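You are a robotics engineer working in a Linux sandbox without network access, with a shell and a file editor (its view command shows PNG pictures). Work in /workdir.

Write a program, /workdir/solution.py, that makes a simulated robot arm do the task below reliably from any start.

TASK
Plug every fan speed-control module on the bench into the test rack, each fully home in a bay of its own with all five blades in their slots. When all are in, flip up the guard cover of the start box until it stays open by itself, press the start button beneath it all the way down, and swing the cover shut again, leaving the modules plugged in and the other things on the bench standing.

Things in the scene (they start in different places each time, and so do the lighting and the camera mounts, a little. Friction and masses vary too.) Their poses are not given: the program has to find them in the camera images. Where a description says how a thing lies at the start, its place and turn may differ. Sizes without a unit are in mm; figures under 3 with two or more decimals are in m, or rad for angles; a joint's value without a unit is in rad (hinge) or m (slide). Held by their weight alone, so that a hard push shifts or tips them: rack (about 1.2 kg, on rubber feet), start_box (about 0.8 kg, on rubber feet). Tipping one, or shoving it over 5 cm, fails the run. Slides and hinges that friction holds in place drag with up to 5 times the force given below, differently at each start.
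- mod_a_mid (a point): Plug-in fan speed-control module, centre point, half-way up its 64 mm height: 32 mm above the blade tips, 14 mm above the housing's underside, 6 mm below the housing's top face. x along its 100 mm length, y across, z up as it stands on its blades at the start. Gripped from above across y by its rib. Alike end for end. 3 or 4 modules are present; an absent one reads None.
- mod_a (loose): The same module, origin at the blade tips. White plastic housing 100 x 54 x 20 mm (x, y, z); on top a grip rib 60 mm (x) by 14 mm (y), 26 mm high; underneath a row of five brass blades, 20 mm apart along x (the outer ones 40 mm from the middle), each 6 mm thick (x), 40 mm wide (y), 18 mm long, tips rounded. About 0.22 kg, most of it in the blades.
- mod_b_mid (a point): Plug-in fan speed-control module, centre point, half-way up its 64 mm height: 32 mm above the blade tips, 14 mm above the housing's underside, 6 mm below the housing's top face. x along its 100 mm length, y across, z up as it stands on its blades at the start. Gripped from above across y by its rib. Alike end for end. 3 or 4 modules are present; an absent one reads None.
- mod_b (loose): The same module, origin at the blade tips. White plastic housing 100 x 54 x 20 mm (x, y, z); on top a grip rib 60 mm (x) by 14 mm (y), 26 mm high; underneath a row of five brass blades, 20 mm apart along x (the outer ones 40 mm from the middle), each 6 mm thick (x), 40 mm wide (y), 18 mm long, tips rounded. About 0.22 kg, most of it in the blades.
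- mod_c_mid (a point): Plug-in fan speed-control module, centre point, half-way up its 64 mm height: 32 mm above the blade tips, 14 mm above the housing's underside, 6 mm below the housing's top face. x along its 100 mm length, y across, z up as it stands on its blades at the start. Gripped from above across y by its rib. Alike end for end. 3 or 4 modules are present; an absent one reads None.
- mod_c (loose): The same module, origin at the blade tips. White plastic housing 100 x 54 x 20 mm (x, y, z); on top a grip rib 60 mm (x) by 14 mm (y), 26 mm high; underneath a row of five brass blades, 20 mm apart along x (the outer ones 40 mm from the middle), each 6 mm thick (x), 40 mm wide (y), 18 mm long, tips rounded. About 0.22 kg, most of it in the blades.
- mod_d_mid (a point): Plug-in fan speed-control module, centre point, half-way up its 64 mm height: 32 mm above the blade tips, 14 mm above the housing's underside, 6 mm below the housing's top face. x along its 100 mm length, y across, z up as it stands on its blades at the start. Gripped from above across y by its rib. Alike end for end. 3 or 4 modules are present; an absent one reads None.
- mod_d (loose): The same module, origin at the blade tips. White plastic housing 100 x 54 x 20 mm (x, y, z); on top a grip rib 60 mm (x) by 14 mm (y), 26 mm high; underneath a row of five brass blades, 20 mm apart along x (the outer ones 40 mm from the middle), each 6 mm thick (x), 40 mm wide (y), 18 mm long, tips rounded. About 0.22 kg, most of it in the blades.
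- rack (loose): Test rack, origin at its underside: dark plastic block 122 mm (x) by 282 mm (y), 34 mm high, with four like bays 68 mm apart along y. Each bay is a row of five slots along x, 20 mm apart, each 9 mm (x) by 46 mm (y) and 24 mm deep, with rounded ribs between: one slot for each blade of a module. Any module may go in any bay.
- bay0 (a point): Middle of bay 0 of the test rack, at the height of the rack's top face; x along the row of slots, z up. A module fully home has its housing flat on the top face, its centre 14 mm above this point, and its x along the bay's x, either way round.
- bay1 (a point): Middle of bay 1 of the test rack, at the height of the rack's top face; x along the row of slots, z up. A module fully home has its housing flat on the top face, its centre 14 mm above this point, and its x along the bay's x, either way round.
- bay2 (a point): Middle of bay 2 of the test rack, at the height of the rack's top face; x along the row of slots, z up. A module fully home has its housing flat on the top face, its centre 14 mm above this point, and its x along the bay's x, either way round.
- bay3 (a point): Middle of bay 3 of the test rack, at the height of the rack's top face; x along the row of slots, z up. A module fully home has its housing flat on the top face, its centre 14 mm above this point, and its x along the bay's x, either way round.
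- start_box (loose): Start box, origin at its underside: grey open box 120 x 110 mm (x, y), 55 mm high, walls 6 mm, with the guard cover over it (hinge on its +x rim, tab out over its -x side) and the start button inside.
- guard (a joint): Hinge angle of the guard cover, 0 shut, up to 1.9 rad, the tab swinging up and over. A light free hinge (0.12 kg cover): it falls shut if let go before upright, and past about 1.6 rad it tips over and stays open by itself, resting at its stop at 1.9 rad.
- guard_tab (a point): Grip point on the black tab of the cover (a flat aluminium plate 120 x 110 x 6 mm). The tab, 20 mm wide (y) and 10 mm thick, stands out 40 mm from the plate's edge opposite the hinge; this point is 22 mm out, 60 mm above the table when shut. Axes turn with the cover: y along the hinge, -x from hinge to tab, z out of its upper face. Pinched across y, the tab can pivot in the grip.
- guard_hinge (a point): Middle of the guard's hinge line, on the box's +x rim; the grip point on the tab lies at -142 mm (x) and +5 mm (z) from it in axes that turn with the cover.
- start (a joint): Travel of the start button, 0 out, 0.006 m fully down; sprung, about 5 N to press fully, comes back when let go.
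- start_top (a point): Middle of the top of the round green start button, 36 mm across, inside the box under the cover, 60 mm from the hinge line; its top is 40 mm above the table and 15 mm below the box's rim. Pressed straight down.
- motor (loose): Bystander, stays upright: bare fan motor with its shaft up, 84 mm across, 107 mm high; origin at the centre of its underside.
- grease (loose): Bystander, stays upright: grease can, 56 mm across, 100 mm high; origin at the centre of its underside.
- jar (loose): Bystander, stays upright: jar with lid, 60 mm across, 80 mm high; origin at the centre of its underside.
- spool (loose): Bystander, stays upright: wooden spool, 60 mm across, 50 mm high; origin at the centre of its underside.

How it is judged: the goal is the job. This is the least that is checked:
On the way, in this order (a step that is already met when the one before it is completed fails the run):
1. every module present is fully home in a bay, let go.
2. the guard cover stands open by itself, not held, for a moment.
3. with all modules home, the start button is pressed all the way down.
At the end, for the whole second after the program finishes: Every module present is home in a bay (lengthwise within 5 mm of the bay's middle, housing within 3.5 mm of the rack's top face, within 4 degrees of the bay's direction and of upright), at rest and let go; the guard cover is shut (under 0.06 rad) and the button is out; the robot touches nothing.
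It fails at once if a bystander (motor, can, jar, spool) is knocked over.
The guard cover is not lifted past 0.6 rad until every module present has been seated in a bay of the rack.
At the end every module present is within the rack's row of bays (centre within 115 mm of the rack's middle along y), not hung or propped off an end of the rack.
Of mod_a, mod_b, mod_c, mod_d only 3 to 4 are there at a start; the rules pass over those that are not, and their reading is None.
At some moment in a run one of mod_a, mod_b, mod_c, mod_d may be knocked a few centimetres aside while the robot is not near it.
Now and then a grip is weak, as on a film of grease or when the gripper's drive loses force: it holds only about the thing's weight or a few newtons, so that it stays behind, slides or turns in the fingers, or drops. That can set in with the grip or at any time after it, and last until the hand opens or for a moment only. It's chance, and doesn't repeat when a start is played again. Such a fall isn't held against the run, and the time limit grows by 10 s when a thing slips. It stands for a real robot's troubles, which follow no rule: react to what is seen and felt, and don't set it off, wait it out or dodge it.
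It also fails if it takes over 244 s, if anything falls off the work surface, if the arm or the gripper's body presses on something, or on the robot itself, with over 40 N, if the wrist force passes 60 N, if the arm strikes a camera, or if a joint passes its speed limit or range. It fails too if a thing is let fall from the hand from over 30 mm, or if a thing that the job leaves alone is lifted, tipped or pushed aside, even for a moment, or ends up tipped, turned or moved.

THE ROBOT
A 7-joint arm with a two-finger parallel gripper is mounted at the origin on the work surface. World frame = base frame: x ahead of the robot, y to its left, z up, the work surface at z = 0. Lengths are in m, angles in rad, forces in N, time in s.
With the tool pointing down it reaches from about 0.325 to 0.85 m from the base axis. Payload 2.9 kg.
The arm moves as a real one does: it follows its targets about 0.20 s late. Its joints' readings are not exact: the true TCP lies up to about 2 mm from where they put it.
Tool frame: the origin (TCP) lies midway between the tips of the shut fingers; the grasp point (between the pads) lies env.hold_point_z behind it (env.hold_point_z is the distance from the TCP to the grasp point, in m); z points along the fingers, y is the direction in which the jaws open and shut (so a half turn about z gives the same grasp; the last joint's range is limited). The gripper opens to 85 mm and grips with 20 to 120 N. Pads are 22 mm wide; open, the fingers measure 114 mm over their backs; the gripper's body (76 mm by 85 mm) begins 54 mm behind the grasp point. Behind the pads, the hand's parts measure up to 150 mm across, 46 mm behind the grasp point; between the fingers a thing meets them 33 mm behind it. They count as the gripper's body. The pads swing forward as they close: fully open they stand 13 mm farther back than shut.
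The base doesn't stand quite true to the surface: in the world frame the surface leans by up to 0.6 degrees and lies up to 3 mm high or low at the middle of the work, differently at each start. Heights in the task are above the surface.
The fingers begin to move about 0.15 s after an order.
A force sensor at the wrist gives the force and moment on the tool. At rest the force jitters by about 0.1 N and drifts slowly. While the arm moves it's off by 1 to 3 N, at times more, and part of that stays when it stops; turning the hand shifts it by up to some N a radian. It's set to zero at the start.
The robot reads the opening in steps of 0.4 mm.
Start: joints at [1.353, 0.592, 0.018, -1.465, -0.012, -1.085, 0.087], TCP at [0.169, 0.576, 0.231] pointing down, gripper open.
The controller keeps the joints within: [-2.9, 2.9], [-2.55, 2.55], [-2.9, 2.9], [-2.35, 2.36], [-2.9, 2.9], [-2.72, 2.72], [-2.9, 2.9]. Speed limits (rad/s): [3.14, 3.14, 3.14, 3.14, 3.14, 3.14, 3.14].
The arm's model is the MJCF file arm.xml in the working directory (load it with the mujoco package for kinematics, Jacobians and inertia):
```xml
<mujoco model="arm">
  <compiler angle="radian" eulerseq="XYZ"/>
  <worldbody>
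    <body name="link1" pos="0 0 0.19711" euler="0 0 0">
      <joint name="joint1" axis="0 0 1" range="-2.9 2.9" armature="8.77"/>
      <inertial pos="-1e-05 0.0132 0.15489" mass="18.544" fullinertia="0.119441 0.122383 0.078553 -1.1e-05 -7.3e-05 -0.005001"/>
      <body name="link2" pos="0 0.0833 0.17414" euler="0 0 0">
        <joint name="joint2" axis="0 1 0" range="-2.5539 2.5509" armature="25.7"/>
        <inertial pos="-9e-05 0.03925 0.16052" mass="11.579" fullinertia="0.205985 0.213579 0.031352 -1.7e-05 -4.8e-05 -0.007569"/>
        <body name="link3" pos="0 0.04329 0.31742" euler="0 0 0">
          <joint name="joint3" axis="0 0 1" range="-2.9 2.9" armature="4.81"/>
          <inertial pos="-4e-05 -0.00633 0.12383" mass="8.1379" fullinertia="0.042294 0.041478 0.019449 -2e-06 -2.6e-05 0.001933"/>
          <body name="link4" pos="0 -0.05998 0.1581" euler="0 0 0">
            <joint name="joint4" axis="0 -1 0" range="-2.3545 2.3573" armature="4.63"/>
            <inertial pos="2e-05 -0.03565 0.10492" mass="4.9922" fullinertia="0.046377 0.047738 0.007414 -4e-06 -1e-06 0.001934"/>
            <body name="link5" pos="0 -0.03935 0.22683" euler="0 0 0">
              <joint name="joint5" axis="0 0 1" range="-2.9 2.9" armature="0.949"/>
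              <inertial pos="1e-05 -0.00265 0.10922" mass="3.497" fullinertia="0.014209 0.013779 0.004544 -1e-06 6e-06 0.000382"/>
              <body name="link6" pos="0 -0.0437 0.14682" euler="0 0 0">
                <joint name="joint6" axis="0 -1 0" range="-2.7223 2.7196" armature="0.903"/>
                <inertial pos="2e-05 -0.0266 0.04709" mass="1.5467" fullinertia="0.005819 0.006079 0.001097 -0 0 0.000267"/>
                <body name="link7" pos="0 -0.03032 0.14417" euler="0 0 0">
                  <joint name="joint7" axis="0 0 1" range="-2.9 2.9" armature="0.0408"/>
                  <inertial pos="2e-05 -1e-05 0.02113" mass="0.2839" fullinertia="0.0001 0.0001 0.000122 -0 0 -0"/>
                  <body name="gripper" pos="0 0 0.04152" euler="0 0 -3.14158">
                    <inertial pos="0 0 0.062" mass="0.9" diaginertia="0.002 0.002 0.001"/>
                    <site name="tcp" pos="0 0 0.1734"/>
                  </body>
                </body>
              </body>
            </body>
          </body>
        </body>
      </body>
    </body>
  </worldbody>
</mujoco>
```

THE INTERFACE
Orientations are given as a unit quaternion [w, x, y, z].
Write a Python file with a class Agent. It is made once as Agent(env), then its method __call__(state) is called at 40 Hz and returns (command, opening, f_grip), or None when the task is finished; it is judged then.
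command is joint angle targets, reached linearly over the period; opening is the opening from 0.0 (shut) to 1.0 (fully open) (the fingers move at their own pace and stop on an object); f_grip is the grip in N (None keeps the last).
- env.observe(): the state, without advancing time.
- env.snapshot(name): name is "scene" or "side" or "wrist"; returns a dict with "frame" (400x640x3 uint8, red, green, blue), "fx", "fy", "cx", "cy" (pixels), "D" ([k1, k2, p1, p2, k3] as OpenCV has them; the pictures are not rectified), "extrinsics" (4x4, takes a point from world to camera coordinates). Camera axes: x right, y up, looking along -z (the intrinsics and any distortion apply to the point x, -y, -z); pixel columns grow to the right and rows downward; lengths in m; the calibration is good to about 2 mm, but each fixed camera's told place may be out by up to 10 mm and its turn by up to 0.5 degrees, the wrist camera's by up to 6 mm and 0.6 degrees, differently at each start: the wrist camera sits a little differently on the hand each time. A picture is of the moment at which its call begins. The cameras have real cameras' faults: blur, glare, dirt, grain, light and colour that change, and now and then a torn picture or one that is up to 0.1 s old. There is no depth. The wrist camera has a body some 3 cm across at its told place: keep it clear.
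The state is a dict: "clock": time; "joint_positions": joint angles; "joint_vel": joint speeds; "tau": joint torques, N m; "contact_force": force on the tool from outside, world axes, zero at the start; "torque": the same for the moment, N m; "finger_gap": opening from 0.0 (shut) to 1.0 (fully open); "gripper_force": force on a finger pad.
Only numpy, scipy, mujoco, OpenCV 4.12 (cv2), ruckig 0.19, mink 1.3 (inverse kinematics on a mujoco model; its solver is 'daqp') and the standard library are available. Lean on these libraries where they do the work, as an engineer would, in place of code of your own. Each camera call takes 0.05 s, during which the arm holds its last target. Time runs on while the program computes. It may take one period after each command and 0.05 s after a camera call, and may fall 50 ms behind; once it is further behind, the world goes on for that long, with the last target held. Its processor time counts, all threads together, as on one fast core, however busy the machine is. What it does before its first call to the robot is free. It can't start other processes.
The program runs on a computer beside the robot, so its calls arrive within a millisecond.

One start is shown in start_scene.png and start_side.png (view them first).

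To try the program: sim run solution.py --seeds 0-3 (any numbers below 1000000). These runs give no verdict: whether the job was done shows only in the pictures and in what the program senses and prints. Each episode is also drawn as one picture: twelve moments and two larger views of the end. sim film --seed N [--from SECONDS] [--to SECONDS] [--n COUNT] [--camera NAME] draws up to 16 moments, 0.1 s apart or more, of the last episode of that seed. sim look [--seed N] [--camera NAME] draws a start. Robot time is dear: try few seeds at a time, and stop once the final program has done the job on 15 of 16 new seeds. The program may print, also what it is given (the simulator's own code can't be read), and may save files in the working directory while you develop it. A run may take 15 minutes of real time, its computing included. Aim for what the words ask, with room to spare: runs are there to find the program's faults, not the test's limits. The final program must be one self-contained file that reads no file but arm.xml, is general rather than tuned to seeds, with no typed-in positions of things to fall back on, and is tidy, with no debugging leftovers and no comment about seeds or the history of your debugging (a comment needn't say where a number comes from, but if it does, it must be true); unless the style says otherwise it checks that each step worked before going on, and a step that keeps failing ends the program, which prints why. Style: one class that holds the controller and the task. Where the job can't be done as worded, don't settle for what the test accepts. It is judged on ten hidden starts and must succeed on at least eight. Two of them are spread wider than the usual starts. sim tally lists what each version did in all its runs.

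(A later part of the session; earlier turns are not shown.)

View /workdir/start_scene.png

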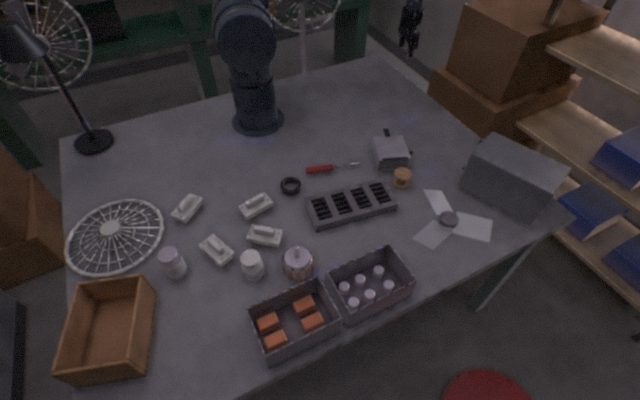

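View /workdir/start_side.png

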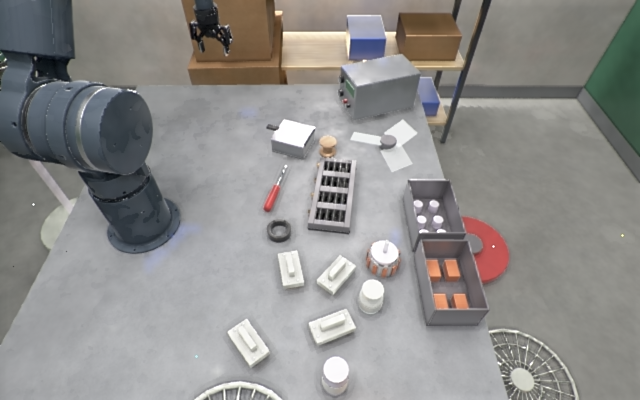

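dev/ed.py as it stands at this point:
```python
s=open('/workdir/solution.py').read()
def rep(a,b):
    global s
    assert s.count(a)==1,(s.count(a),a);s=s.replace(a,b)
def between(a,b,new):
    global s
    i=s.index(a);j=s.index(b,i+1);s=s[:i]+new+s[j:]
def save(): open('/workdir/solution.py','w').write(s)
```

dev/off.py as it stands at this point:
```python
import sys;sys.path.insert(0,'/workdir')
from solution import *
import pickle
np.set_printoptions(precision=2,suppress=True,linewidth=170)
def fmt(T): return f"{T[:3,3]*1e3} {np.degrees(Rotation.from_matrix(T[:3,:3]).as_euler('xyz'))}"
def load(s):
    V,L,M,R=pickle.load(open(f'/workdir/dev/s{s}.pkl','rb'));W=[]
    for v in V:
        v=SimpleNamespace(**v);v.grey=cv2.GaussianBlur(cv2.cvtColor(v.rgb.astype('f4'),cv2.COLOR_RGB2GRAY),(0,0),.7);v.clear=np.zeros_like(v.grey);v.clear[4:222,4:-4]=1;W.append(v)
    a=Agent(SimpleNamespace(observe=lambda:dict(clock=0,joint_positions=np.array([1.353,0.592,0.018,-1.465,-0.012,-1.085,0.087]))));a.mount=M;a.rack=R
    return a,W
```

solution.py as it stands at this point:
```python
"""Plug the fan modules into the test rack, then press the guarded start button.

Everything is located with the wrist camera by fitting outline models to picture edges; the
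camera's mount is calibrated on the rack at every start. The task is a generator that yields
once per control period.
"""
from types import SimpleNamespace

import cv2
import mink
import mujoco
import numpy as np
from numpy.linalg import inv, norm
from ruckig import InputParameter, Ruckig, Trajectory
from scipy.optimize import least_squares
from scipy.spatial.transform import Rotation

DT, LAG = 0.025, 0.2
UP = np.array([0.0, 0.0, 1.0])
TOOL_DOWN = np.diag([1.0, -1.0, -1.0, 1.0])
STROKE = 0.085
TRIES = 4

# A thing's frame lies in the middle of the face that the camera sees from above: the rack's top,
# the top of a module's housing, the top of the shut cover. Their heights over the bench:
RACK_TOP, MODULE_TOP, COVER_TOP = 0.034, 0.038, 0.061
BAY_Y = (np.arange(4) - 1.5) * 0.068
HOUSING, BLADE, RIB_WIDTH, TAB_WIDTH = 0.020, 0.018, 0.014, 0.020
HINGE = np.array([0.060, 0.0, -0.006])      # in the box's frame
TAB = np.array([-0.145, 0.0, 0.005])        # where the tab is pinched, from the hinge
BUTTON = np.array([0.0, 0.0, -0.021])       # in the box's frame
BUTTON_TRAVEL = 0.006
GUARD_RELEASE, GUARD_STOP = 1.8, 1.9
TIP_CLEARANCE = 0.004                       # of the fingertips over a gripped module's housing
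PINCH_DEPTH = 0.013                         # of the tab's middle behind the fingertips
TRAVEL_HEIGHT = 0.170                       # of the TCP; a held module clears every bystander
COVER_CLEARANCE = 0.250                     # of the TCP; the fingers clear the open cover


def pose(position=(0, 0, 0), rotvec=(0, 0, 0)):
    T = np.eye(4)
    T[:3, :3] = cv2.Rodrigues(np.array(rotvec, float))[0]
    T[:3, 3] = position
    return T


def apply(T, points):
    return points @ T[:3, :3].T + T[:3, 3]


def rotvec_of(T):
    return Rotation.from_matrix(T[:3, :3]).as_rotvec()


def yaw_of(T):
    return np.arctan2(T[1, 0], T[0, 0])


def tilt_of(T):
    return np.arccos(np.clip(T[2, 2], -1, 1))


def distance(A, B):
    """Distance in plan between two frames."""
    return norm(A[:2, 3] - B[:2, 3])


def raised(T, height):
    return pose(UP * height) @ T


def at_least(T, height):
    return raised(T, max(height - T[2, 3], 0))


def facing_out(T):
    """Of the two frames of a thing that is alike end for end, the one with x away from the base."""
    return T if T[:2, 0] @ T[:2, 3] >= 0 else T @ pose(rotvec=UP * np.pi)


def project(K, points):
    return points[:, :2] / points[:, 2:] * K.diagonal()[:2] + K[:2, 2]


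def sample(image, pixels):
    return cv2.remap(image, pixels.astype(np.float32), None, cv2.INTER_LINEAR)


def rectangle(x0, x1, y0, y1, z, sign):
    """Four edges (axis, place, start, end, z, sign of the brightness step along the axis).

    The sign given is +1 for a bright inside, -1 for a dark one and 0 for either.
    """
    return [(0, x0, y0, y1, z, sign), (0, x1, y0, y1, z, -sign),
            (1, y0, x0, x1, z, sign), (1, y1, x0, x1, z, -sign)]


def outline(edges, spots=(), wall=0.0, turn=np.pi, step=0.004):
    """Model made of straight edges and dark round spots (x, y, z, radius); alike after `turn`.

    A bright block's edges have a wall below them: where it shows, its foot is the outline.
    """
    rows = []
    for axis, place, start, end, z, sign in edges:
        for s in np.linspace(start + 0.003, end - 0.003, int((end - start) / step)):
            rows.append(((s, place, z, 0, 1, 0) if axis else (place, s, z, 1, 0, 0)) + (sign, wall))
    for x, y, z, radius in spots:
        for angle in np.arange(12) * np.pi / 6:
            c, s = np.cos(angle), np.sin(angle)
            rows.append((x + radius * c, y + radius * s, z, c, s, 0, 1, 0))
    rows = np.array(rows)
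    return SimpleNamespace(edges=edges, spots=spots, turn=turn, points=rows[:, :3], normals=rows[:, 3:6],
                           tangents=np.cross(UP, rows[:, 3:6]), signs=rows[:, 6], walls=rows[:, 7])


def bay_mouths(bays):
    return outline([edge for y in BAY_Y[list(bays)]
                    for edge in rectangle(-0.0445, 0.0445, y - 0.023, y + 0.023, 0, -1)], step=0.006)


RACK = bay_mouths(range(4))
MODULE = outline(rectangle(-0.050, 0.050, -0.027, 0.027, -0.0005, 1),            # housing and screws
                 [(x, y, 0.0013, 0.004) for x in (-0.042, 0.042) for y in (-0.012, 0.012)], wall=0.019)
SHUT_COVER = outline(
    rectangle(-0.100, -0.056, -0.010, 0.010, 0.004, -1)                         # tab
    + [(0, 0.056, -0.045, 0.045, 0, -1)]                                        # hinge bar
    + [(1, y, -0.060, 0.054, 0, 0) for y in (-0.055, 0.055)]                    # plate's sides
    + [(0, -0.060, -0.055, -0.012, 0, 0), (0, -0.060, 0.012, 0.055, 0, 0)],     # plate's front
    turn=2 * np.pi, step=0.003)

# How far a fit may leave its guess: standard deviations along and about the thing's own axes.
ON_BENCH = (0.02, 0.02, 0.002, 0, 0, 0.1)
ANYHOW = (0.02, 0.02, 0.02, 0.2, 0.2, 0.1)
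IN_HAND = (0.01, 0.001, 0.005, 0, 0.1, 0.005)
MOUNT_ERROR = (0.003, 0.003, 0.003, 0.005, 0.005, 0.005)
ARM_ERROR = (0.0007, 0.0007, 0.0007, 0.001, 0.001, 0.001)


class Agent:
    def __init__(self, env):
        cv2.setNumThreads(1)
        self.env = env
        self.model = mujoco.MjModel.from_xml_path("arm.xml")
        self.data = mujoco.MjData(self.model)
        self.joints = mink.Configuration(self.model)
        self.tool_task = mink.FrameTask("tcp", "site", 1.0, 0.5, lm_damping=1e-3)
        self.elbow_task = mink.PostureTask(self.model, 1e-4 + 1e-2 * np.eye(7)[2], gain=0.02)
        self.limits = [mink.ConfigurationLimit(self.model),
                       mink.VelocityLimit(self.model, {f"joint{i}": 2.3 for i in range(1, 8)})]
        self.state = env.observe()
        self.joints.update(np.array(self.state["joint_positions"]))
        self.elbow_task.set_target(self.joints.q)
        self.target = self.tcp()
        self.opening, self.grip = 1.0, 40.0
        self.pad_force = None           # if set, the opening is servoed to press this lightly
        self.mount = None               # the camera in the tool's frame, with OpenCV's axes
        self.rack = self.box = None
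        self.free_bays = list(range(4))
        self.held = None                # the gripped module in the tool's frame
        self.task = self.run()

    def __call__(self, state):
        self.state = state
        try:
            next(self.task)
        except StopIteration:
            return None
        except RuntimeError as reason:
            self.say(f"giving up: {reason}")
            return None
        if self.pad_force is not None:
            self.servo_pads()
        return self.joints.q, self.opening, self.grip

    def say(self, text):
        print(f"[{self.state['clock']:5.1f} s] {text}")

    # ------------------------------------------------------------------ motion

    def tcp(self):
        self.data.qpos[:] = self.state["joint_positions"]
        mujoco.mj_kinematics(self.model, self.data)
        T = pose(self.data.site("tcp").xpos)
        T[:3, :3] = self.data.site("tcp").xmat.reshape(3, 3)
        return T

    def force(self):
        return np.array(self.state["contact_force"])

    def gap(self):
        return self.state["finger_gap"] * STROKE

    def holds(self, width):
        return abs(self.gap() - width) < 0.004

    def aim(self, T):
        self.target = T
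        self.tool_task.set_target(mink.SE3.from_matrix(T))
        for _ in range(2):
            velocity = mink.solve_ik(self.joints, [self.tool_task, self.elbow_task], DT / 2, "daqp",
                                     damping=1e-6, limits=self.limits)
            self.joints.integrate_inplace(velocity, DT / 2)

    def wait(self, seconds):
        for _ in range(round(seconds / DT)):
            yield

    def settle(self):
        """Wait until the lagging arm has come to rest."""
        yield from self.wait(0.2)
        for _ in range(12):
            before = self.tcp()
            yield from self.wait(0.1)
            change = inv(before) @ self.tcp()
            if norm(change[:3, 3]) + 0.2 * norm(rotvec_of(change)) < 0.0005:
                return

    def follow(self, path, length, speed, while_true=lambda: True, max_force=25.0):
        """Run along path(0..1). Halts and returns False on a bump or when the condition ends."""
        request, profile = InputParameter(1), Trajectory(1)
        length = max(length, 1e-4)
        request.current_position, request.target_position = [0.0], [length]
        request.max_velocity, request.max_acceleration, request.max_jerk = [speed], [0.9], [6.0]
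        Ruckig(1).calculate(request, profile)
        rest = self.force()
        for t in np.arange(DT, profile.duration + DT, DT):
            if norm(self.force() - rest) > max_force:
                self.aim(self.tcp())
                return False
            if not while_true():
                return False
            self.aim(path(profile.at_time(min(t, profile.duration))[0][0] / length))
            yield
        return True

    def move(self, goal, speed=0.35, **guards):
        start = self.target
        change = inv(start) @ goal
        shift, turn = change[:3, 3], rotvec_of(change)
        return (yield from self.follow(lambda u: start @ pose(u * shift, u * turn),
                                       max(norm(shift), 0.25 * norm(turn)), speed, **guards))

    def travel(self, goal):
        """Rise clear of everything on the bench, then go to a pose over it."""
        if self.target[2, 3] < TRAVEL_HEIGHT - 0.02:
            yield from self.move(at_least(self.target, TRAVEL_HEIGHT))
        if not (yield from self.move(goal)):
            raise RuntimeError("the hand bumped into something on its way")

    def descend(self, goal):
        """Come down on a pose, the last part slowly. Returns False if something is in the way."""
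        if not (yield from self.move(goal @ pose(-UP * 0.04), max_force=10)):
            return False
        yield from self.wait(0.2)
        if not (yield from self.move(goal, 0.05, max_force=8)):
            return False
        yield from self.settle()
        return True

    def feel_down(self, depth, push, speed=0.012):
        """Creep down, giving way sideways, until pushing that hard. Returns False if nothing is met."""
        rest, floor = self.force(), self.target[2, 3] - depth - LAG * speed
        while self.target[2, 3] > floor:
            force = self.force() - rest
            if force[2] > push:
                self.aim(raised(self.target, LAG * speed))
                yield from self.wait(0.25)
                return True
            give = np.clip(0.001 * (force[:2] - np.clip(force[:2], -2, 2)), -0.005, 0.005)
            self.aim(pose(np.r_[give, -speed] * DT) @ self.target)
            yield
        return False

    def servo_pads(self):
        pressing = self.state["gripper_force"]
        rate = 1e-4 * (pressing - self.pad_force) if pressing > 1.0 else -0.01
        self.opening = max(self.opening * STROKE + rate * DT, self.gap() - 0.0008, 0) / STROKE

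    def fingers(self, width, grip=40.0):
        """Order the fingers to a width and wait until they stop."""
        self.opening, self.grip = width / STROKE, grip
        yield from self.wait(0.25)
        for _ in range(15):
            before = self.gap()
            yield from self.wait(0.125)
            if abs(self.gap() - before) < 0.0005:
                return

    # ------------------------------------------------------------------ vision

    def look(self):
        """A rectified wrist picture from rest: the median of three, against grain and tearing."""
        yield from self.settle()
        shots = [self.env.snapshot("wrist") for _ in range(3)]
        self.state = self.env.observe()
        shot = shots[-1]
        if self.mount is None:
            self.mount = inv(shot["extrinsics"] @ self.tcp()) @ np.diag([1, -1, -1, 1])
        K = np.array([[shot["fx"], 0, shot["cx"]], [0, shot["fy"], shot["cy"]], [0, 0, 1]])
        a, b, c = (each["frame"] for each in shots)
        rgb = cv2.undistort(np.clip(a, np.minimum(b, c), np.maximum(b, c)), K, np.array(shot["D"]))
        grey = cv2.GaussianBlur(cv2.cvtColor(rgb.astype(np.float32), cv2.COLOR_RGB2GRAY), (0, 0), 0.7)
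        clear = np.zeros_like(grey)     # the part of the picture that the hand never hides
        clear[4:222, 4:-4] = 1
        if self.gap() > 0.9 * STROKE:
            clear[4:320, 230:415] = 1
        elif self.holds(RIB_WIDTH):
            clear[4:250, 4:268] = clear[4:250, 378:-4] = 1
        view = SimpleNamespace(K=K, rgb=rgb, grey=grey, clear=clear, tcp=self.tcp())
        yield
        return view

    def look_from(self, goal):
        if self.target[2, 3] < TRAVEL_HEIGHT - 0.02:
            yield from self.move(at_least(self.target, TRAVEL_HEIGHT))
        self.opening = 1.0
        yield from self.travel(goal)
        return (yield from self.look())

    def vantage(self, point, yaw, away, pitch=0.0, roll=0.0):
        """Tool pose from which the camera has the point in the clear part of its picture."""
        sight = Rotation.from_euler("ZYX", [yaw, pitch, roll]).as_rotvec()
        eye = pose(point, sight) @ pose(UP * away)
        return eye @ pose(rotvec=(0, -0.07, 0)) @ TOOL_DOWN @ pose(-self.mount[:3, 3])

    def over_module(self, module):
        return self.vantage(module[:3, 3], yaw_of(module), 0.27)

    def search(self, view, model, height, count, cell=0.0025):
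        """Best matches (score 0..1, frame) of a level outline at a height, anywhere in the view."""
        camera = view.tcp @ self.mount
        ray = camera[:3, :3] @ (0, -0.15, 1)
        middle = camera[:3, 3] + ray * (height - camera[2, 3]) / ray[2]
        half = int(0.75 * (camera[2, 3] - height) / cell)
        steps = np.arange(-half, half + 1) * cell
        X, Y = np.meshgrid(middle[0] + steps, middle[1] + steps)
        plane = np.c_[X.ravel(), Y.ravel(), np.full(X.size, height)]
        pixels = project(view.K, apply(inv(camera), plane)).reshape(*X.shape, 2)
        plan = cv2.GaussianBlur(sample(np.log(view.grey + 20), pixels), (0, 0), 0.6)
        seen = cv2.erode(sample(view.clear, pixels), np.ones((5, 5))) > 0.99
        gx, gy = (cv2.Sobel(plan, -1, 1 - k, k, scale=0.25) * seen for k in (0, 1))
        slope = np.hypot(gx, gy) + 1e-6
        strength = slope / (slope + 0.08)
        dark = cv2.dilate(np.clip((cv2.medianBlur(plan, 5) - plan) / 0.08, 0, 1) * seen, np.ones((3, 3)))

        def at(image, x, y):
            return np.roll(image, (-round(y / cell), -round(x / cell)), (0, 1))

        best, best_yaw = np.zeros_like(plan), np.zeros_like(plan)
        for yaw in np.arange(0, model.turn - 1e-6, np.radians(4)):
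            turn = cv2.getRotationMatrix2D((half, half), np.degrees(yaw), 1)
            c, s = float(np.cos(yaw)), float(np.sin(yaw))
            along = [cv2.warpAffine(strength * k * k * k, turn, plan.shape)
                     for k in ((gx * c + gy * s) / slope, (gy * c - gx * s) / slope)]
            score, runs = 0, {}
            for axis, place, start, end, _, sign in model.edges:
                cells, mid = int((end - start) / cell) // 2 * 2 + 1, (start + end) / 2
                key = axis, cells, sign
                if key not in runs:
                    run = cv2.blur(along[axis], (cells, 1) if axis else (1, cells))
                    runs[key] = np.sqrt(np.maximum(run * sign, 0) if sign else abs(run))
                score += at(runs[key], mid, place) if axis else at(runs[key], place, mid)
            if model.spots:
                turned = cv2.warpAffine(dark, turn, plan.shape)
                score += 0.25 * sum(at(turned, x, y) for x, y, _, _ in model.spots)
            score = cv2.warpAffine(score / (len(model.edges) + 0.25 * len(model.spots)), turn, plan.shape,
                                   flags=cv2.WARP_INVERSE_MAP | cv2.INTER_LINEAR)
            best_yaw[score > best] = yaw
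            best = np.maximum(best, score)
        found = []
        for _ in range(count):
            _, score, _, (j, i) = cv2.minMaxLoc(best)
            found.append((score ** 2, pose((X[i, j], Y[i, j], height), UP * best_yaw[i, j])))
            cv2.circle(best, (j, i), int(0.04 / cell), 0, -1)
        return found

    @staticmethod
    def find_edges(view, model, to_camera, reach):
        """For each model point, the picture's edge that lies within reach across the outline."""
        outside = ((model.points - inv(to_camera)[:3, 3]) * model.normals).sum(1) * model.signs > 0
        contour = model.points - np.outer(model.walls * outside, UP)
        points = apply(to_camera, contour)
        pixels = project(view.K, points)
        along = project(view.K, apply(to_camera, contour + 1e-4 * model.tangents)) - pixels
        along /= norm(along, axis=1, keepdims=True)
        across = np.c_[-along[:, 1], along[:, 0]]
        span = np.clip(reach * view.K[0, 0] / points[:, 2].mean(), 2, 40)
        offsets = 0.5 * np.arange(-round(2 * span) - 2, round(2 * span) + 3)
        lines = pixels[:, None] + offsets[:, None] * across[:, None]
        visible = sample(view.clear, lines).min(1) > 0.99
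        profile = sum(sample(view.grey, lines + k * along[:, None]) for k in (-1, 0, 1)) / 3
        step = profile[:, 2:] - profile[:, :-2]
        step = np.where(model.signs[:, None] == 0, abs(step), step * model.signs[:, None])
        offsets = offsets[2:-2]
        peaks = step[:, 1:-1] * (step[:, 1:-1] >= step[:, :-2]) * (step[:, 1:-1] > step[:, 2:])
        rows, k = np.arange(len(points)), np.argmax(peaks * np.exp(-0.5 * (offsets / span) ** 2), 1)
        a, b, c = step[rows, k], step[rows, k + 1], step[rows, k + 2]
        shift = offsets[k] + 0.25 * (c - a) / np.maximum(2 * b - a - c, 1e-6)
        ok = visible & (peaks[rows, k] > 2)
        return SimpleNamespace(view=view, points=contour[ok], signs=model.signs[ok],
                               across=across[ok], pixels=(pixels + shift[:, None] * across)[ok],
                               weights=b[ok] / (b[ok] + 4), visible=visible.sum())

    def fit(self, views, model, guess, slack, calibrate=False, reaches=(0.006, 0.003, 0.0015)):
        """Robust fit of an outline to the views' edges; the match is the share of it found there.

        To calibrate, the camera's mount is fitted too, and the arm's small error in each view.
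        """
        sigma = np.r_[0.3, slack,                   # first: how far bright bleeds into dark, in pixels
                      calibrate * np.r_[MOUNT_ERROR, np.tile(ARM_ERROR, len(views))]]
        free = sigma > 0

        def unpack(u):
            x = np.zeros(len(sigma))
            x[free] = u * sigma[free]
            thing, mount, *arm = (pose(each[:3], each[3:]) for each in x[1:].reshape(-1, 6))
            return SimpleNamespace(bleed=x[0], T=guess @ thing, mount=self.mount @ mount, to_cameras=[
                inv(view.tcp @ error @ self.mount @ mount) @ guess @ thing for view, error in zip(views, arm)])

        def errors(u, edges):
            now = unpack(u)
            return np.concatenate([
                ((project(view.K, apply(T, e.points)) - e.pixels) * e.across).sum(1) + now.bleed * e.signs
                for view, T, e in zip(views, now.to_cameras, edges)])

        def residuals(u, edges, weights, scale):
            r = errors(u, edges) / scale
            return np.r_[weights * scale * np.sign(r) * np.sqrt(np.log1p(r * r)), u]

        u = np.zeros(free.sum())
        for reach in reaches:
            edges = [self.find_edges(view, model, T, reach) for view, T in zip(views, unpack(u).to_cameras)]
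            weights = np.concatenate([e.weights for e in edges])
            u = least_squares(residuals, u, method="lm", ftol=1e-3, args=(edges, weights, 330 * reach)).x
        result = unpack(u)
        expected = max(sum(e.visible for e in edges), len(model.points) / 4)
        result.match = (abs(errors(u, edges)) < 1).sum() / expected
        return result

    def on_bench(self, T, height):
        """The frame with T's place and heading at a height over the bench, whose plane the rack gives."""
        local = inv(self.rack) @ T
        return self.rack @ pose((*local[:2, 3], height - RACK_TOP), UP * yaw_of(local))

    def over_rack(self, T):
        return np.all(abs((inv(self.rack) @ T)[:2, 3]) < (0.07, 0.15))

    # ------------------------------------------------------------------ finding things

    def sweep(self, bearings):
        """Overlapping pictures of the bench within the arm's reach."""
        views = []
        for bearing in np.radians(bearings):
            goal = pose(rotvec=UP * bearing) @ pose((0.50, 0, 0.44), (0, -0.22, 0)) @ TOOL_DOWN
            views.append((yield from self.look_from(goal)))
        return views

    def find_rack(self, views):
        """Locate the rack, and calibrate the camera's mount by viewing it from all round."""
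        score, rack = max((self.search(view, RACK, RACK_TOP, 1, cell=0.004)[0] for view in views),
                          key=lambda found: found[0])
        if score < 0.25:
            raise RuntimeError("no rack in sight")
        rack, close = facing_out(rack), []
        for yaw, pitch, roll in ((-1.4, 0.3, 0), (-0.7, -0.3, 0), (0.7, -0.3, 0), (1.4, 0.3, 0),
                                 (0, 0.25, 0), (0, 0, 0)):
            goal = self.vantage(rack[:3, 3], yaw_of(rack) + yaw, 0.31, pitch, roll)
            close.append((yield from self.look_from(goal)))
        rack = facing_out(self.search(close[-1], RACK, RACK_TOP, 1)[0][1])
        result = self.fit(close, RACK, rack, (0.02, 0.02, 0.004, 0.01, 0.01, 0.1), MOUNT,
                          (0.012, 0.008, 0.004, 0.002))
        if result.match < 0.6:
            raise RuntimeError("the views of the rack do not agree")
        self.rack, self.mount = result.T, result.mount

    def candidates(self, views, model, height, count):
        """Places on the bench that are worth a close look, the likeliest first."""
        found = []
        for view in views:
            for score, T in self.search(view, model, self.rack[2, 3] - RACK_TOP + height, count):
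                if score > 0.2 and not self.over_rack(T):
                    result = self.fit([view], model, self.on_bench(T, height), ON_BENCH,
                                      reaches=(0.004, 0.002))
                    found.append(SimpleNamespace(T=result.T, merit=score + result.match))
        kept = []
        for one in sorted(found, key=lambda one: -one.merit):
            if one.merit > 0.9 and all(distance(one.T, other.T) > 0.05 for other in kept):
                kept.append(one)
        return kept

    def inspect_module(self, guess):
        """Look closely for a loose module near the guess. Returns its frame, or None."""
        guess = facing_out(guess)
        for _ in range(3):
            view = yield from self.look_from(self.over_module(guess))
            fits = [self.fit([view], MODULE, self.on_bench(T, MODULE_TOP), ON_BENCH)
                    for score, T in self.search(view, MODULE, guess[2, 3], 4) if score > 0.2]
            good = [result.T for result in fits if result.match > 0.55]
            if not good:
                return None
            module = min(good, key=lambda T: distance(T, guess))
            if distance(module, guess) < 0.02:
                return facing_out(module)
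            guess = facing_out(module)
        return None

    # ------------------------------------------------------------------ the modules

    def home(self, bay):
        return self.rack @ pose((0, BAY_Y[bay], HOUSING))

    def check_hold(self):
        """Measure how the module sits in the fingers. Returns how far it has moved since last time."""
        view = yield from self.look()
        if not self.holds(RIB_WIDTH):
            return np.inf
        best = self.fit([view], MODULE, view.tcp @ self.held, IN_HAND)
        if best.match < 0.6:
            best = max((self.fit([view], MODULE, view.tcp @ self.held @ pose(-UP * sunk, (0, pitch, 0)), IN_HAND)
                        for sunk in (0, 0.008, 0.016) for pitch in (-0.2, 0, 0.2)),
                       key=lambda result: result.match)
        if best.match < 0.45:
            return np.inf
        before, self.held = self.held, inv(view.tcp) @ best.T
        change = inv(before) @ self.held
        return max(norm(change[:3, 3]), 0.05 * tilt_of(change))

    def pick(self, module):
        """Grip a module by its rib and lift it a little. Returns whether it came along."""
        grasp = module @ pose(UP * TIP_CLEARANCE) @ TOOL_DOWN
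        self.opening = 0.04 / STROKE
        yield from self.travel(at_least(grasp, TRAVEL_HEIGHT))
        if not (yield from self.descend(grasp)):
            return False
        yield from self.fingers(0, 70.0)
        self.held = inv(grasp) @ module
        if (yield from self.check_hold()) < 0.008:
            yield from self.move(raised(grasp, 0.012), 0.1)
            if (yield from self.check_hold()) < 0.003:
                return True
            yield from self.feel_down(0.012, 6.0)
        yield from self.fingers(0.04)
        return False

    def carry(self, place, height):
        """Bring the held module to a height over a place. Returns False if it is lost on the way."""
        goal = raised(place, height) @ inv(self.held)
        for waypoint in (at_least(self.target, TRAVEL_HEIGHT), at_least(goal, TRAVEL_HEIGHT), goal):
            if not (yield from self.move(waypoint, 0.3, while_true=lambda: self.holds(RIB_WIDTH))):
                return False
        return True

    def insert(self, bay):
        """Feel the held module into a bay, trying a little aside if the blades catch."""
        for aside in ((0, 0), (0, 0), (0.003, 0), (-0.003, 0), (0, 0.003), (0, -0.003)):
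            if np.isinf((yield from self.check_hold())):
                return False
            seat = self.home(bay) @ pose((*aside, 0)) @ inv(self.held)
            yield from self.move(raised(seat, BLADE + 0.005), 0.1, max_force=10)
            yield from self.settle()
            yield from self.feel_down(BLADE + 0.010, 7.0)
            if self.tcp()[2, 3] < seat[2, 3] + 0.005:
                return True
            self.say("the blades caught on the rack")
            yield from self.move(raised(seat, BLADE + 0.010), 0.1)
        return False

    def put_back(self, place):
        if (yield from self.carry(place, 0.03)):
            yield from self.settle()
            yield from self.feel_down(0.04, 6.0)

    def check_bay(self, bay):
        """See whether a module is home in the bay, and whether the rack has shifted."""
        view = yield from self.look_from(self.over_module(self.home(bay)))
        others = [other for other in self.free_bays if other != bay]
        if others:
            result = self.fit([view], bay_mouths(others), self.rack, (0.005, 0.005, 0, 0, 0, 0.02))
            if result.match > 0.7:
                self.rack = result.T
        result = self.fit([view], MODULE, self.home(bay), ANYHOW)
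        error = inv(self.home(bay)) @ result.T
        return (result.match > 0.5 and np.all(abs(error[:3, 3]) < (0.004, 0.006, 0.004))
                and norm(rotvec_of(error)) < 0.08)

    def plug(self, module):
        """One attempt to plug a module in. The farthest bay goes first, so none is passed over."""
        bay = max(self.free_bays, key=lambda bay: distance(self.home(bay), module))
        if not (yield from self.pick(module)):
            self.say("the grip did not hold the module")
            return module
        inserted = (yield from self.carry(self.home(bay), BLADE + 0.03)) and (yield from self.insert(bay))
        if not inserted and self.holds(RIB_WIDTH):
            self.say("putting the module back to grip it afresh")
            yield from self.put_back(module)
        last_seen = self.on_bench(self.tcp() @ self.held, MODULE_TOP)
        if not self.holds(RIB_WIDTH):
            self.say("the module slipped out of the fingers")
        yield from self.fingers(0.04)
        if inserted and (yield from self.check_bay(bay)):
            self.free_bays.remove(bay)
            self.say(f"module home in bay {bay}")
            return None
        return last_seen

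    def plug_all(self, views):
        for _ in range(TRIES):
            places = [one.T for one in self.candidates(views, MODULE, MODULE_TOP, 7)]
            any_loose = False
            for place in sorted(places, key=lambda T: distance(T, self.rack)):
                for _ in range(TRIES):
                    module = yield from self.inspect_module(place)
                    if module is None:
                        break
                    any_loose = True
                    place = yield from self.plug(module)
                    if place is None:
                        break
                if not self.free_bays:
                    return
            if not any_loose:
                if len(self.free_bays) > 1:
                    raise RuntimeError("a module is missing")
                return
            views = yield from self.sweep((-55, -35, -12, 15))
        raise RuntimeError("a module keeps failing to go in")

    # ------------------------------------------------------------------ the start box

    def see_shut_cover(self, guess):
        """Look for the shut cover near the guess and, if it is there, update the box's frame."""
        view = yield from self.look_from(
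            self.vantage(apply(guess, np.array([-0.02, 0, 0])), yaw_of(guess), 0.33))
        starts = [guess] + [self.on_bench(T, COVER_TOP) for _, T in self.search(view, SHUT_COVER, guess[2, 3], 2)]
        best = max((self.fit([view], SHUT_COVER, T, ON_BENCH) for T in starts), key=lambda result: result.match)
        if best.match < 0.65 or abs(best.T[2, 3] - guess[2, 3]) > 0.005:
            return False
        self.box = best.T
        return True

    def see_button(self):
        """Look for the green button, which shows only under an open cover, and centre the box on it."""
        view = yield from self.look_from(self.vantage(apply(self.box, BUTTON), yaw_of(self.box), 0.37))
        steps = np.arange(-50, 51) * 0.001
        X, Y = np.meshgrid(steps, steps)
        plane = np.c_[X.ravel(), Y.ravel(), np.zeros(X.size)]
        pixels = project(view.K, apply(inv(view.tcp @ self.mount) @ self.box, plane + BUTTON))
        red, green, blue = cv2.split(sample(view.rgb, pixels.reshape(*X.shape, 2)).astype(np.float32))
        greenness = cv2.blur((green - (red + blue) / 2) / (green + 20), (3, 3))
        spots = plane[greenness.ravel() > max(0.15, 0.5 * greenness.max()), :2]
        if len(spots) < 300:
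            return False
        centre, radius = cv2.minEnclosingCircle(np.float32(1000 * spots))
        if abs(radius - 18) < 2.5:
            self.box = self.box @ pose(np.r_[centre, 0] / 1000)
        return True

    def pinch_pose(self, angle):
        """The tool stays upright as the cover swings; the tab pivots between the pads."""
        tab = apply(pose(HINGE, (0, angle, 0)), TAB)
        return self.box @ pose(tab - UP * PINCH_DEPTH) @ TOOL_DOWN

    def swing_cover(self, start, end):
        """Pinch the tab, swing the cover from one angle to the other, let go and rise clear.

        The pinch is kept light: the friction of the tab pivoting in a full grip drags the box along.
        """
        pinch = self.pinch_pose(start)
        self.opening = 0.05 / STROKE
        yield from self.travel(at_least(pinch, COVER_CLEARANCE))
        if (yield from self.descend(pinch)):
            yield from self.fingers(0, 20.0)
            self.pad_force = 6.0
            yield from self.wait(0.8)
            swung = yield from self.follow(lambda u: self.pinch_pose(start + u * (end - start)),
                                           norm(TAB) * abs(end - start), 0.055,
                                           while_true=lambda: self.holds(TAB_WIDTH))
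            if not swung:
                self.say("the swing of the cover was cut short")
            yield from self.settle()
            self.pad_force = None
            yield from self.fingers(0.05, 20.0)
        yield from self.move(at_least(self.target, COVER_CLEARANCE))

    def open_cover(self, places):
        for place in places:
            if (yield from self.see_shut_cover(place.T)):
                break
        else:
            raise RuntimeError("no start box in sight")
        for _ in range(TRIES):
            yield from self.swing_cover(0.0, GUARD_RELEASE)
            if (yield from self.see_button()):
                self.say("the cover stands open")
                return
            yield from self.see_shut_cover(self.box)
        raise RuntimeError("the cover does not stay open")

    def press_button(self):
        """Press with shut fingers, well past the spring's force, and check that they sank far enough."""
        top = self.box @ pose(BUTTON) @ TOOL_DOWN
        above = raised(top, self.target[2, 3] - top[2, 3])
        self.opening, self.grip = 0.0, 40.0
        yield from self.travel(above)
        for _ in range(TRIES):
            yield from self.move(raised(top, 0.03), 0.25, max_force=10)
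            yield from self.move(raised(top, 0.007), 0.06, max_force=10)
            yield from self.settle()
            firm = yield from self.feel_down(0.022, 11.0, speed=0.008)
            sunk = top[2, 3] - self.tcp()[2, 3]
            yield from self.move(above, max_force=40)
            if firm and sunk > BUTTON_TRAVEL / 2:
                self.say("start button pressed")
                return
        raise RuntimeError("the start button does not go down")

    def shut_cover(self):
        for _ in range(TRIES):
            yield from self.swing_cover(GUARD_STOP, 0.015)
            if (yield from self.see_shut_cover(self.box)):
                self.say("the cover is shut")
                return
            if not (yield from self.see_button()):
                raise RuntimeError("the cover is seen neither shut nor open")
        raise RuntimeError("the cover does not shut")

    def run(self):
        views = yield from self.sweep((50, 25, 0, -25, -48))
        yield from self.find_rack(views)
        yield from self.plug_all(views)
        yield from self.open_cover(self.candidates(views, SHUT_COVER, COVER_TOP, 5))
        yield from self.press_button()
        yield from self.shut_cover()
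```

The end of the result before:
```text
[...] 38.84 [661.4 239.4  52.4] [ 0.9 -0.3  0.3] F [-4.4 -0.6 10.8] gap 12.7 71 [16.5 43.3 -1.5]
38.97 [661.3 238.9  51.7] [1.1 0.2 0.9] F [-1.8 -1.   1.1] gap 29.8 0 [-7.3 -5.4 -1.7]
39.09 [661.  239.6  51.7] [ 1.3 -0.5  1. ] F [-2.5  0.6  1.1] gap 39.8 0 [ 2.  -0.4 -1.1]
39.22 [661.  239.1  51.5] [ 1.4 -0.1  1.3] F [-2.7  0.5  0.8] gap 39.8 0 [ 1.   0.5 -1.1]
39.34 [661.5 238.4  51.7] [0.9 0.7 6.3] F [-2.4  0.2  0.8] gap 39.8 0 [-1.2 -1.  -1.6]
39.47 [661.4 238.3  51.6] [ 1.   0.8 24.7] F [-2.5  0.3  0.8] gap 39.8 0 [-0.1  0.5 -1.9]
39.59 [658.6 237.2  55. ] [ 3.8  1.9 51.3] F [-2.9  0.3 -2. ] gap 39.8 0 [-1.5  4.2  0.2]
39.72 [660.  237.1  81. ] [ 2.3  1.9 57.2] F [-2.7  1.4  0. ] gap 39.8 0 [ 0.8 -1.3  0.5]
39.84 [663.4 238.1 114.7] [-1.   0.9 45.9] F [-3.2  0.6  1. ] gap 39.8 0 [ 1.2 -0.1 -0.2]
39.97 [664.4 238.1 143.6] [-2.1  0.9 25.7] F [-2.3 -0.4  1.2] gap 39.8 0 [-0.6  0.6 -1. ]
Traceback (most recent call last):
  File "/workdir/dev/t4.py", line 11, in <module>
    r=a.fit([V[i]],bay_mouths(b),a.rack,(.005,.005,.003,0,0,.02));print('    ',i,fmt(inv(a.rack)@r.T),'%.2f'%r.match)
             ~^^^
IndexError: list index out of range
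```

```bash
cd /workdir/dev; python - <<'E'
from ed import *
rep('''0.01, 0.01, 0.1), MOUNT,
                          (0.012''','''0.01, 0.01, 0.1), calibrate=True,
                          reaches=(0.012''')
rep('def search(self, view, model, height, count, cell=0.0025):','def search(self, view, model, height, count, cell=0.0025, skip_rack=False):')
rep('''        found = []
        for _ in range(count):''','''        if skip_rack:
            best[self.over_rack(plane, 0.01).reshape(X.shape)] = 0
        found = []
        for _ in range(count):''')
between('    def over_rack','    # ---','''    def over_rack(self, points, margin):
        return np.all(abs(apply(inv(self.rack), points)[..., :2]) < RACK_HALF + margin, axis=-1)

''')
rep('BAY_Y = (','RACK_HALF = np.array([0.061, 0.141])\nBAY_Y = (')
between('    def candidates','    def pinch_pose','''    def track_rack(self, view, module):
        """Update the rack's frame from the free bays that the module does not hide."""
        bays = [bay for bay in self.free_bays if distance(self.home(bay), module) > 0.06]
        if bays:
            result = self.fit([view], bay_mouths(bays), self.rack, (0.005, 0.005, 0, 0, 0, 0.02))
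            if result.match > 0.8:
                self.rack = result.T

    def candidates(self, views, model, height, count):
        """Places on the bench that are worth a close look, the likeliest first."""
        found = []
        for view in views:
            for score, T in self.search(view, model, self.rack[2, 3] - RACK_TOP + height, count, skip_rack=True):
                if score > 0.15:
                    result = self.fit([view], model, self.on_bench(T, height), ON_BENCH, reaches=(0.004, 0.002))
                    found.append(SimpleNamespace(T=result.T, merit=score + result.match))
        kept = []
        for one in sorted(found, key=lambda one: -one.merit):
            if one.merit > 0.9 and all(distance(one.T, other.T) > 0.05 for other in kept):
                kept.append(one)
        return kept

    def home(self, bay):
        return self.rack @ pose((0, BAY_Y[bay], HOUSING))

    def bay_of(self, module):
        """The bay in which a module with this frame is fully home, or None."""
        for bay in range(4):
            error = inv(self.home(bay)) @ module
            if (np.all(abs(error[:3, 3]) < (0.004, 0.007, 0.0035))
                    and max(tilt_of(error), abs(error[1, 0])) < 0.06):
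                return bay
        return None

    def recognise_module(self, view, guess):
        """Frame of the module nearest the guess, other than those plugged in before, or None."""
        heights, starts = [MODULE_TOP], [guess]
        if self.over_rack(guess[:3, 3], 0.08):
            heights += [RACK_TOP + HOUSING, RACK_TOP + MODULE_TOP]
        for height in heights:
            found = self.search(view, MODULE, self.on_bench(guess, height)[2, 3], 5)
            starts += [self.on_bench(T, height) for score, T in found if score > 0.2]
        taken = [self.home(bay) for bay in range(4) if bay not in self.free_bays]
        fits = [self.fit([view], MODULE, T, ANYHOW, reaches=(0.008, 0.005, 0.003, 0.0015))
                for T in starts if all(distance(T, other) > 0.03 for other in taken)]
        best = max((result for result in fits if result.match > 0.62), default=None,
                   key=lambda result: result.match - 5 * distance(result.T, guess))
        return None if best is None else facing_out(best.T)

    def inspect_module(self, guess):
        """Look closely for a module near the guess, on the bench or the rack. Returns its frame or None."""
        guess, module = facing_out(guess), None
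        for pitch in (0.0, 0.2):                    # a second angle, should glare spoil the first
            view = yield from self.look_from(self.over_module(guess, pitch))
            if self.over_rack(guess[:3, 3], 0):
                self.track_rack(view, guess)
            module = self.recognise_module(view, guess)
            if module is not None:
                break
        else:
            return None
        if distance(module, guess) > 0.02:
            view = yield from self.look_from(self.over_module(module))
            module = self.fit([view], MODULE, module, ANYHOW).T
        standing = self.on_bench(module, MODULE_TOP)
        if abs(module[2, 3] - standing[2, 3]) < 0.008 and tilt_of(module) < 0.1:
            return self.fit([view], MODULE, standing, ON_BENCH).T
        if self.bay_of(module) is None:             # perched on something: two views tell how
            second = yield from self.look_from(self.over_module(module, 0.3))
            module = self.fit([view, second], MODULE, module, ANYHOW).T
        return module

    # ------------------------------------------------------------------ the modules

    def measure_hold(self, view):
        """Measure how the module sits in the fingers. Returns how far it has moved; inf if it is gone."""
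        if not self.holds(RIB_WIDTH):
            return np.inf
        expected = view.tcp @ self.held
        best = self.fit([view], MODULE, expected, SLID_IN_HAND)
        if best.match < 0.75:
            turned = max((self.fit([view], MODULE, expected @ pose(-UP * sunk, (0, pitch, 0)), TURNED_IN_HAND)
                          for sunk in (0, 0.008, 0.016) for pitch in (-0.2, 0, 0.2)),
                         key=lambda result: result.match)
            if turned.match > best.match + 0.12:
                best = turned
        if best.match < 0.45:
            return np.inf
        self.held = inv(view.tcp) @ best.T
        change = inv(expected) @ best.T
        return max(norm(change[:3, 3]), 0.05 * tilt_of(change))

    def pick(self, module):
        """Grip a module by its rib and lift it a little. Returns whether it came along."""
        grasp = module @ pose(UP * TIP_CLEARANCE) @ TOOL_DOWN
        self.opening = 0.04 / STROKE
        yield from self.travel(at_least(grasp, TRAVEL_HEIGHT))
        if not (yield from self.descend(grasp)):
            return False
        yield from self.fingers(0, 70.0)
        self.held = inv(grasp) @ module
        if self.measure_hold((yield from self.look())) < 0.008:
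            yield from self.move(raised(grasp, 0.012), 0.05)
            if self.measure_hold((yield from self.look())) < 0.003:
                return True
            yield from self.feel_down(0.012, 6.0)
        yield from self.fingers(0.04)
        return False

    def carry(self, place, height):
        """Bring the held module to a height over a place. Returns False if it is lost on the way."""
        goal = raised(place, height) @ inv(self.held)
        for waypoint, speed in ((at_least(self.target, TRAVEL_HEIGHT), 0.15),
                                (at_least(goal, TRAVEL_HEIGHT), 0.3), (goal, 0.2)):
            if not (yield from self.move(waypoint, speed, while_true=lambda: self.holds(RIB_WIDTH))):
                return False
            yield from self.wait(0.1)
        return True

    def insert(self, bay):
        """Feel the held module into a bay, trying a little aside if the blades catch."""
        for aside in ((0, 0), (0.002, 0.002), (-0.002, -0.002)):
            view = yield from self.look()
            if np.isinf(self.measure_hold(view)) or tilt_of(TOOL_DOWN @ self.held) > 0.25:
                return False
            self.track_rack(view, self.home(bay))
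            seat = self.home(bay) @ pose((*aside, 0)) @ inv(self.held)
            yield from self.move(raised(seat, BLADE + 0.005), 0.08, max_force=10)
            yield from self.settle()
            yield from self.feel_down(BLADE + 0.009, 7.0)
            if self.tcp()[2, 3] < seat[2, 3] + 0.005:
                return True
            self.say("the blades caught on the rack")
            yield from self.move(raised(seat, BLADE + 0.02), 0.05)
        return False

    def plug(self, module):
        """One attempt to plug a module in. Returns where to look for it afterwards.

        The farthest bay is filled first, so that no module is carried over another.
        """
        bay = max(self.free_bays, key=lambda bay: distance(self.home(bay), module))
        if not (yield from self.pick(module)):
            self.say("the grip did not hold the module")
            return module
        place = self.home(bay)
        if not ((yield from self.carry(place, BLADE + 0.025)) and (yield from self.insert(bay))):
            if self.holds(RIB_WIDTH):
                self.say("putting the module back to grip it afresh")
                if (yield from self.carry(module, 0.025)):
                    yield from self.settle()
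                    yield from self.feel_down(0.03, 6.0)
            else:
                self.say("the module slipped out of the fingers")
            place = self.on_bench(self.tcp() @ self.held, MODULE_TOP)
        yield from self.fingers(0.04)
        return place

    def bring_home(self, module):
        """Plug a module in until it is seen home in a bay. Returns False if it is lost from sight."""
        attempts = 0
        while module is not None:
            bay = self.bay_of(module)
            if bay in self.free_bays:
                self.free_bays.remove(bay)
                self.say(f"module home in bay {bay}")
                return True
            if attempts == TRIES:
                raise RuntimeError("a module keeps failing to go in")
            attempts += 1
            module = yield from self.inspect_module((yield from self.plug(module)))
        return False

    def plug_all(self, views):
        """Plug modules in until the rack is full or a fresh sweep of the bench shows none left."""
        required = 3
        for _ in range(TRIES):
            places = self.candidates(views, MODULE, MODULE_TOP, 6)
            counted = 4 - len(self.free_bays) + sum(place.merit > 1.4 for place in places)
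            any_loose = False
            for place in sorted(places, key=lambda place: distance(place.T, self.rack)):
                module = yield from self.inspect_module(place.T)
                any_loose |= module is not None or place.merit > 1.4
                if module is not None and not (yield from self.bring_home(module)):
                    required = max(required, counted)
                if not self.free_bays:
                    return
            if not any_loose:
                if 4 - len(self.free_bays) < required:
                    raise RuntimeError("a module is missing, or no longer stands on its blades")
                return
            views = yield from self.sweep((-55, -35, -12, 15))
        raise RuntimeError("a module on the bench cannot be made out from close by")

    # ------------------------------------------------------------------ the start box

    def find_button(self, view, box):
        """The box's frame centred on the green button, or None if no button shows."""
        steps = np.arange(-50, 51) * 0.001
        X, Y = np.meshgrid(steps, steps)
        plane = np.c_[X.ravel(), Y.ravel(), np.zeros(X.size)]
        pixels = project(view.K, apply(inv(view.tcp @ self.mount) @ box, plane + BUTTON))
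        red, green, blue = cv2.split(sample(view.rgb, pixels.reshape(*X.shape, 2)).astype(np.float32))
        greenness = cv2.blur((green - (red + blue) / 2) / (green + 20), (3, 3))
        greenness -= np.median(greenness)
        patches, _ = cv2.findContours(np.uint8(greenness > max(0.08, 0.5 * greenness.max())),
                                      cv2.RETR_EXTERNAL, cv2.CHAIN_APPROX_SIMPLE)
        patch = max(patches, key=cv2.contourArea, default=None)
        if patch is None or cv2.contourArea(patch) < 300:
            return None
        (x, y), radius = cv2.minEnclosingCircle(patch)
        whole = abs(radius - 18) < 2.5
        return box @ pose((steps[0] + x / 1000, steps[0] + y / 1000, 0)) if whole else box

    def inspect_box(self, guess):
        """Look at the start box and update its frame. Returns "open", "shut" or None."""
        for pitch in (0.0, -0.15, 0.15):            # other angles, should glare spoil the first
            view = yield from self.look_from(self.vantage(guess[:3, 3], yaw_of(guess), 0.345, pitch))
            starts = [guess] + [self.on_bench(T, COVER_TOP) for _, T in
                                self.search(view, SHUT_COVER, guess[2, 3], 2, skip_rack=True)]
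            shut = max((self.fit([view], SHUT_COVER, T @ pose(rotvec=UP * turns * np.pi / 2), ON_BENCH)
                        for T in starts for turns in range(4)), key=lambda result: result.match)
            uncovered = None if self.box is None else self.find_button(view, guess)
            if uncovered is not None and shut.match < 0.8:
                self.box = uncovered
                return "open"
            if shut.match > 0.7:
                self.box = shut.T
                return "shut"
        return None

    def find_box(self, views):
        for _ in range(2):
            for place in self.candidates(views, SHUT_COVER, COVER_TOP, 3)[:2]:
                if (yield from self.inspect_box(place.T)):
                    return
            views = yield from self.sweep((18, 32, 44, 58))
        raise RuntimeError("no start box in sight")

''')
rep('''    def over_module(self, module):
        return self.vantage(module[:3, 3], yaw_of(module), 0.27)''','''    def over_module(self, module, pitch=0.0):
        return self.vantage(module[:3, 3], yaw_of(module), 0.28, pitch)''')
rep('def vantage(self, point, yaw, away, pitch=0.0, roll=0.0):','def vantage(self, point, yaw, away, pitch):')
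rep('''        sight = Rotation.from_euler("ZYX", [yaw, pitch, roll]).as_rotvec()
        eye = pose(point, sight) @ pose(UP * away)''','''        eye = pose(point, UP * yaw) @ pose(rotvec=(0, pitch, 0)) @ pose(UP * away)''')
between('        for yaw, pitch, roll in','            close.append','''        for yaw, pitch in ((-1.4, 0.3), (-0.7, -0.25), (0.7, -0.25), (1.4, 0.3), (0, 0.25), (0, 0)):
            goal = self.vantage(rack[:3, 3], yaw_of(rack) + yaw, 0.31, pitch)
''')
rep('IN_HAND = (0.01, 0.001, 0.005, 0, 0.1, 0.005)','SLID_IN_HAND = (0.01, 0.001, 0.005, 0, 0.005, 0.005)\nTURNED_IN_HAND = (0.01, 0.001, 0.005, 0, 0.1, 0.005)')
rep('-0.145, 0.0, 0.005','-0.149, 0.0, 0.005');rep('PINCH_DEPTH = 0.013','PINCH_DEPTH = 0.009')
rep('''            yield from self.fingers(0, 20.0)
            self.pad_force = 6.0
            yield from self.wait(0.8)
''','''            yield from self.fingers(TAB_WIDTH - 0.0004, 20.0)
            self.pad_force = 6.0
            yield from self.wait(0.5)
''')
between('    def open_cover','    def press_button','''    def set_cover(self, wanted, start, end):
        for _ in range(TRIES):
            yield from self.swing_cover(start, end)
            seen = yield from self.inspect_box(self.box)
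            if seen is None:
                raise RuntimeError("the cover is seen neither shut nor open")
            if seen == wanted:
                self.say(f"the cover is {wanted}")
                return
        raise RuntimeError(f"the cover does not {wanted}")

''')
between('    def shut_cover','    def run','')
between('        yield from self.open_cover','        yield from self.press_b','''        yield from self.find_box(views)
        yield from self.set_cover("open", 0.0, GUARD_RELEASE)
''')
rep('self.shut_cover()','self.set_cover("shut", GUARD_STOP, 0.015)')
rep("and check that they sank far enough","and check where they came to a stop")
rep('if firm and sunk > BUTTON_TRAVEL / 2:','if firm and abs(sunk - BUTTON_TRAVEL) < 0.007:')
rep('''raised(top, 0.007), 0.06''','''raised(top, 0.009), 0.06''');rep('0.022, 11.0','0.024, 11.0')
rep('''            yield from self.move(above, max_force=40)
''','''            yield from self.move(raised(top, 0.01), 0.04, max_force=50)
            yield from self.move(above)
''')
rep('GUARD_RELEASE, GUARD_STOP = 1.8,','GUARD_RELEASE, GUARD_STOP = 1.83,')
save()
E
cat > t5.py <<'E'
from off import *
for s in map(int,sys.argv[1:]):
    a,V=load(s)
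    for v in V[:5]: v.clear[4:320,230:415]=1
    print(s,[(round(c.merit,2),fmt(c.T)) for c in a.candidates(V[:5],SHUT_COVER,COVER_TOP,3)])
    for v in V[:5]:
        print('   ',[('%.2f %.2f'%(sc,a.fit([v],SHUT_COVER,a.on_bench(T,COVER_TOP),ON_BENCH,reaches=(.004,.002)).match),T[:2,3],round(np.degrees(yaw_of(T)))) for sc,T in a.search(v,SHUT_COVER,a.rack[2,3]+.027,2,skip_rack=True)])
E
cd ..; python dev/t5.py 1 2 3 4
```

```text
1 []
    [('0.42 0.46', array([0.5 , 0.26]), -76), ('0.26 0.28', array([0.42, 0.37]), 96)]
    [('0.44 0.28', array([0.5 , 0.26]), -80), ('0.34 0.32', array([ 0.68, -0.03]), -84)]
    [('0.34 0.41', array([ 0.64, -0.08]), 96), ('0.31 0.28', array([0.61, 0.3 ]), 96)]
    [('0.33 0.37', array([ 0.61, -0.06]), 88), ('0.31 0.27', array([ 0.62, -0.21]), -80)]
    [('0.30 0.41', array([ 0.47, -0.5 ]), -68), ('0.29 0.30', array([ 0.46, -0.44]), 56)]
2 [(np.float64(1.63), '[475.38 389.65  61.81] [  0.69  -0.01 -29.13]')]
    [('0.63 1.00', array([0.48, 0.39]), -28), ('0.22 0.21', array([0.43, 0.41]), 64)]
    [('0.54 0.91', array([0.48, 0.39]), -28), ('0.22 0.25', array([0.54, 0.26]), 84)]
    [('0.23 0.24', array([0.58, 0.24]), 76), ('0.22 0.27', array([ 0.51, -0.11]), -100)]
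    [('0.30 0.28', array([ 0.44, -0.39]), 64), ('0.23 0.30', array([ 0.7 , -0.09]), -180)]
    [('0.23 0.22', array([ 0.49, -0.48]), 36), ('0.22 0.33', array([ 0.43, -0.41]), 68)]
3 [(np.float64(1.61), '[411.95 378.07  56.98] [  0.53  -0.35 -14.66]')]
    [('0.67 0.94', array([0.41, 0.38]), -16), ('0.24 0.21', array([0.27, 0.43]), 156)]
    [('0.32 0.60', array([0.41, 0.37]), -108), ('0.29 0.30', array([0.47, 0.24]), 88)]
    [('0.28 0.30', array([ 0.41, -0.02]), 168), ('0.27 0.33', array([0.41, 0.02]), -180)]
    [('0.26 0.25', array([ 0.44, -0.28]), -180), ('0.26 0.33', array([ 0.54, -0.48]), 32)]
    [('0.24 0.23', array([ 0.19, -0.68]), -156), ('0.24 0.35', array([ 0.57, -0.17]), -180)]
4 [(np.float64(1.64), '[453.91 469.52  64.89] [0.17 0.   9.53]')]
    [('0.64 0.97', array([0.46, 0.47]), 8), ('0.32 0.27', array([0.61, 0.3 ]), 80)]
    [('0.70 0.94', array([0.45, 0.47]), 8), ('0.28 0.33', array([0.63, 0.29]), 80)]
    [('0.26 0.26', array([0.7 , 0.07]), -4), ('0.26 0.33', array([ 0.58, -0.08]), -100)]
    [('0.30 0.24', array([0.7 , 0.08]), -20), ('0.29 0.42', array([ 0.44, -0.59]), 76)]
    [('0.26 0.28', array([ 0.41, -0.4 ]), 80), ('0.25 0.28', array([ 0.68, -0.26]), -72)]
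```

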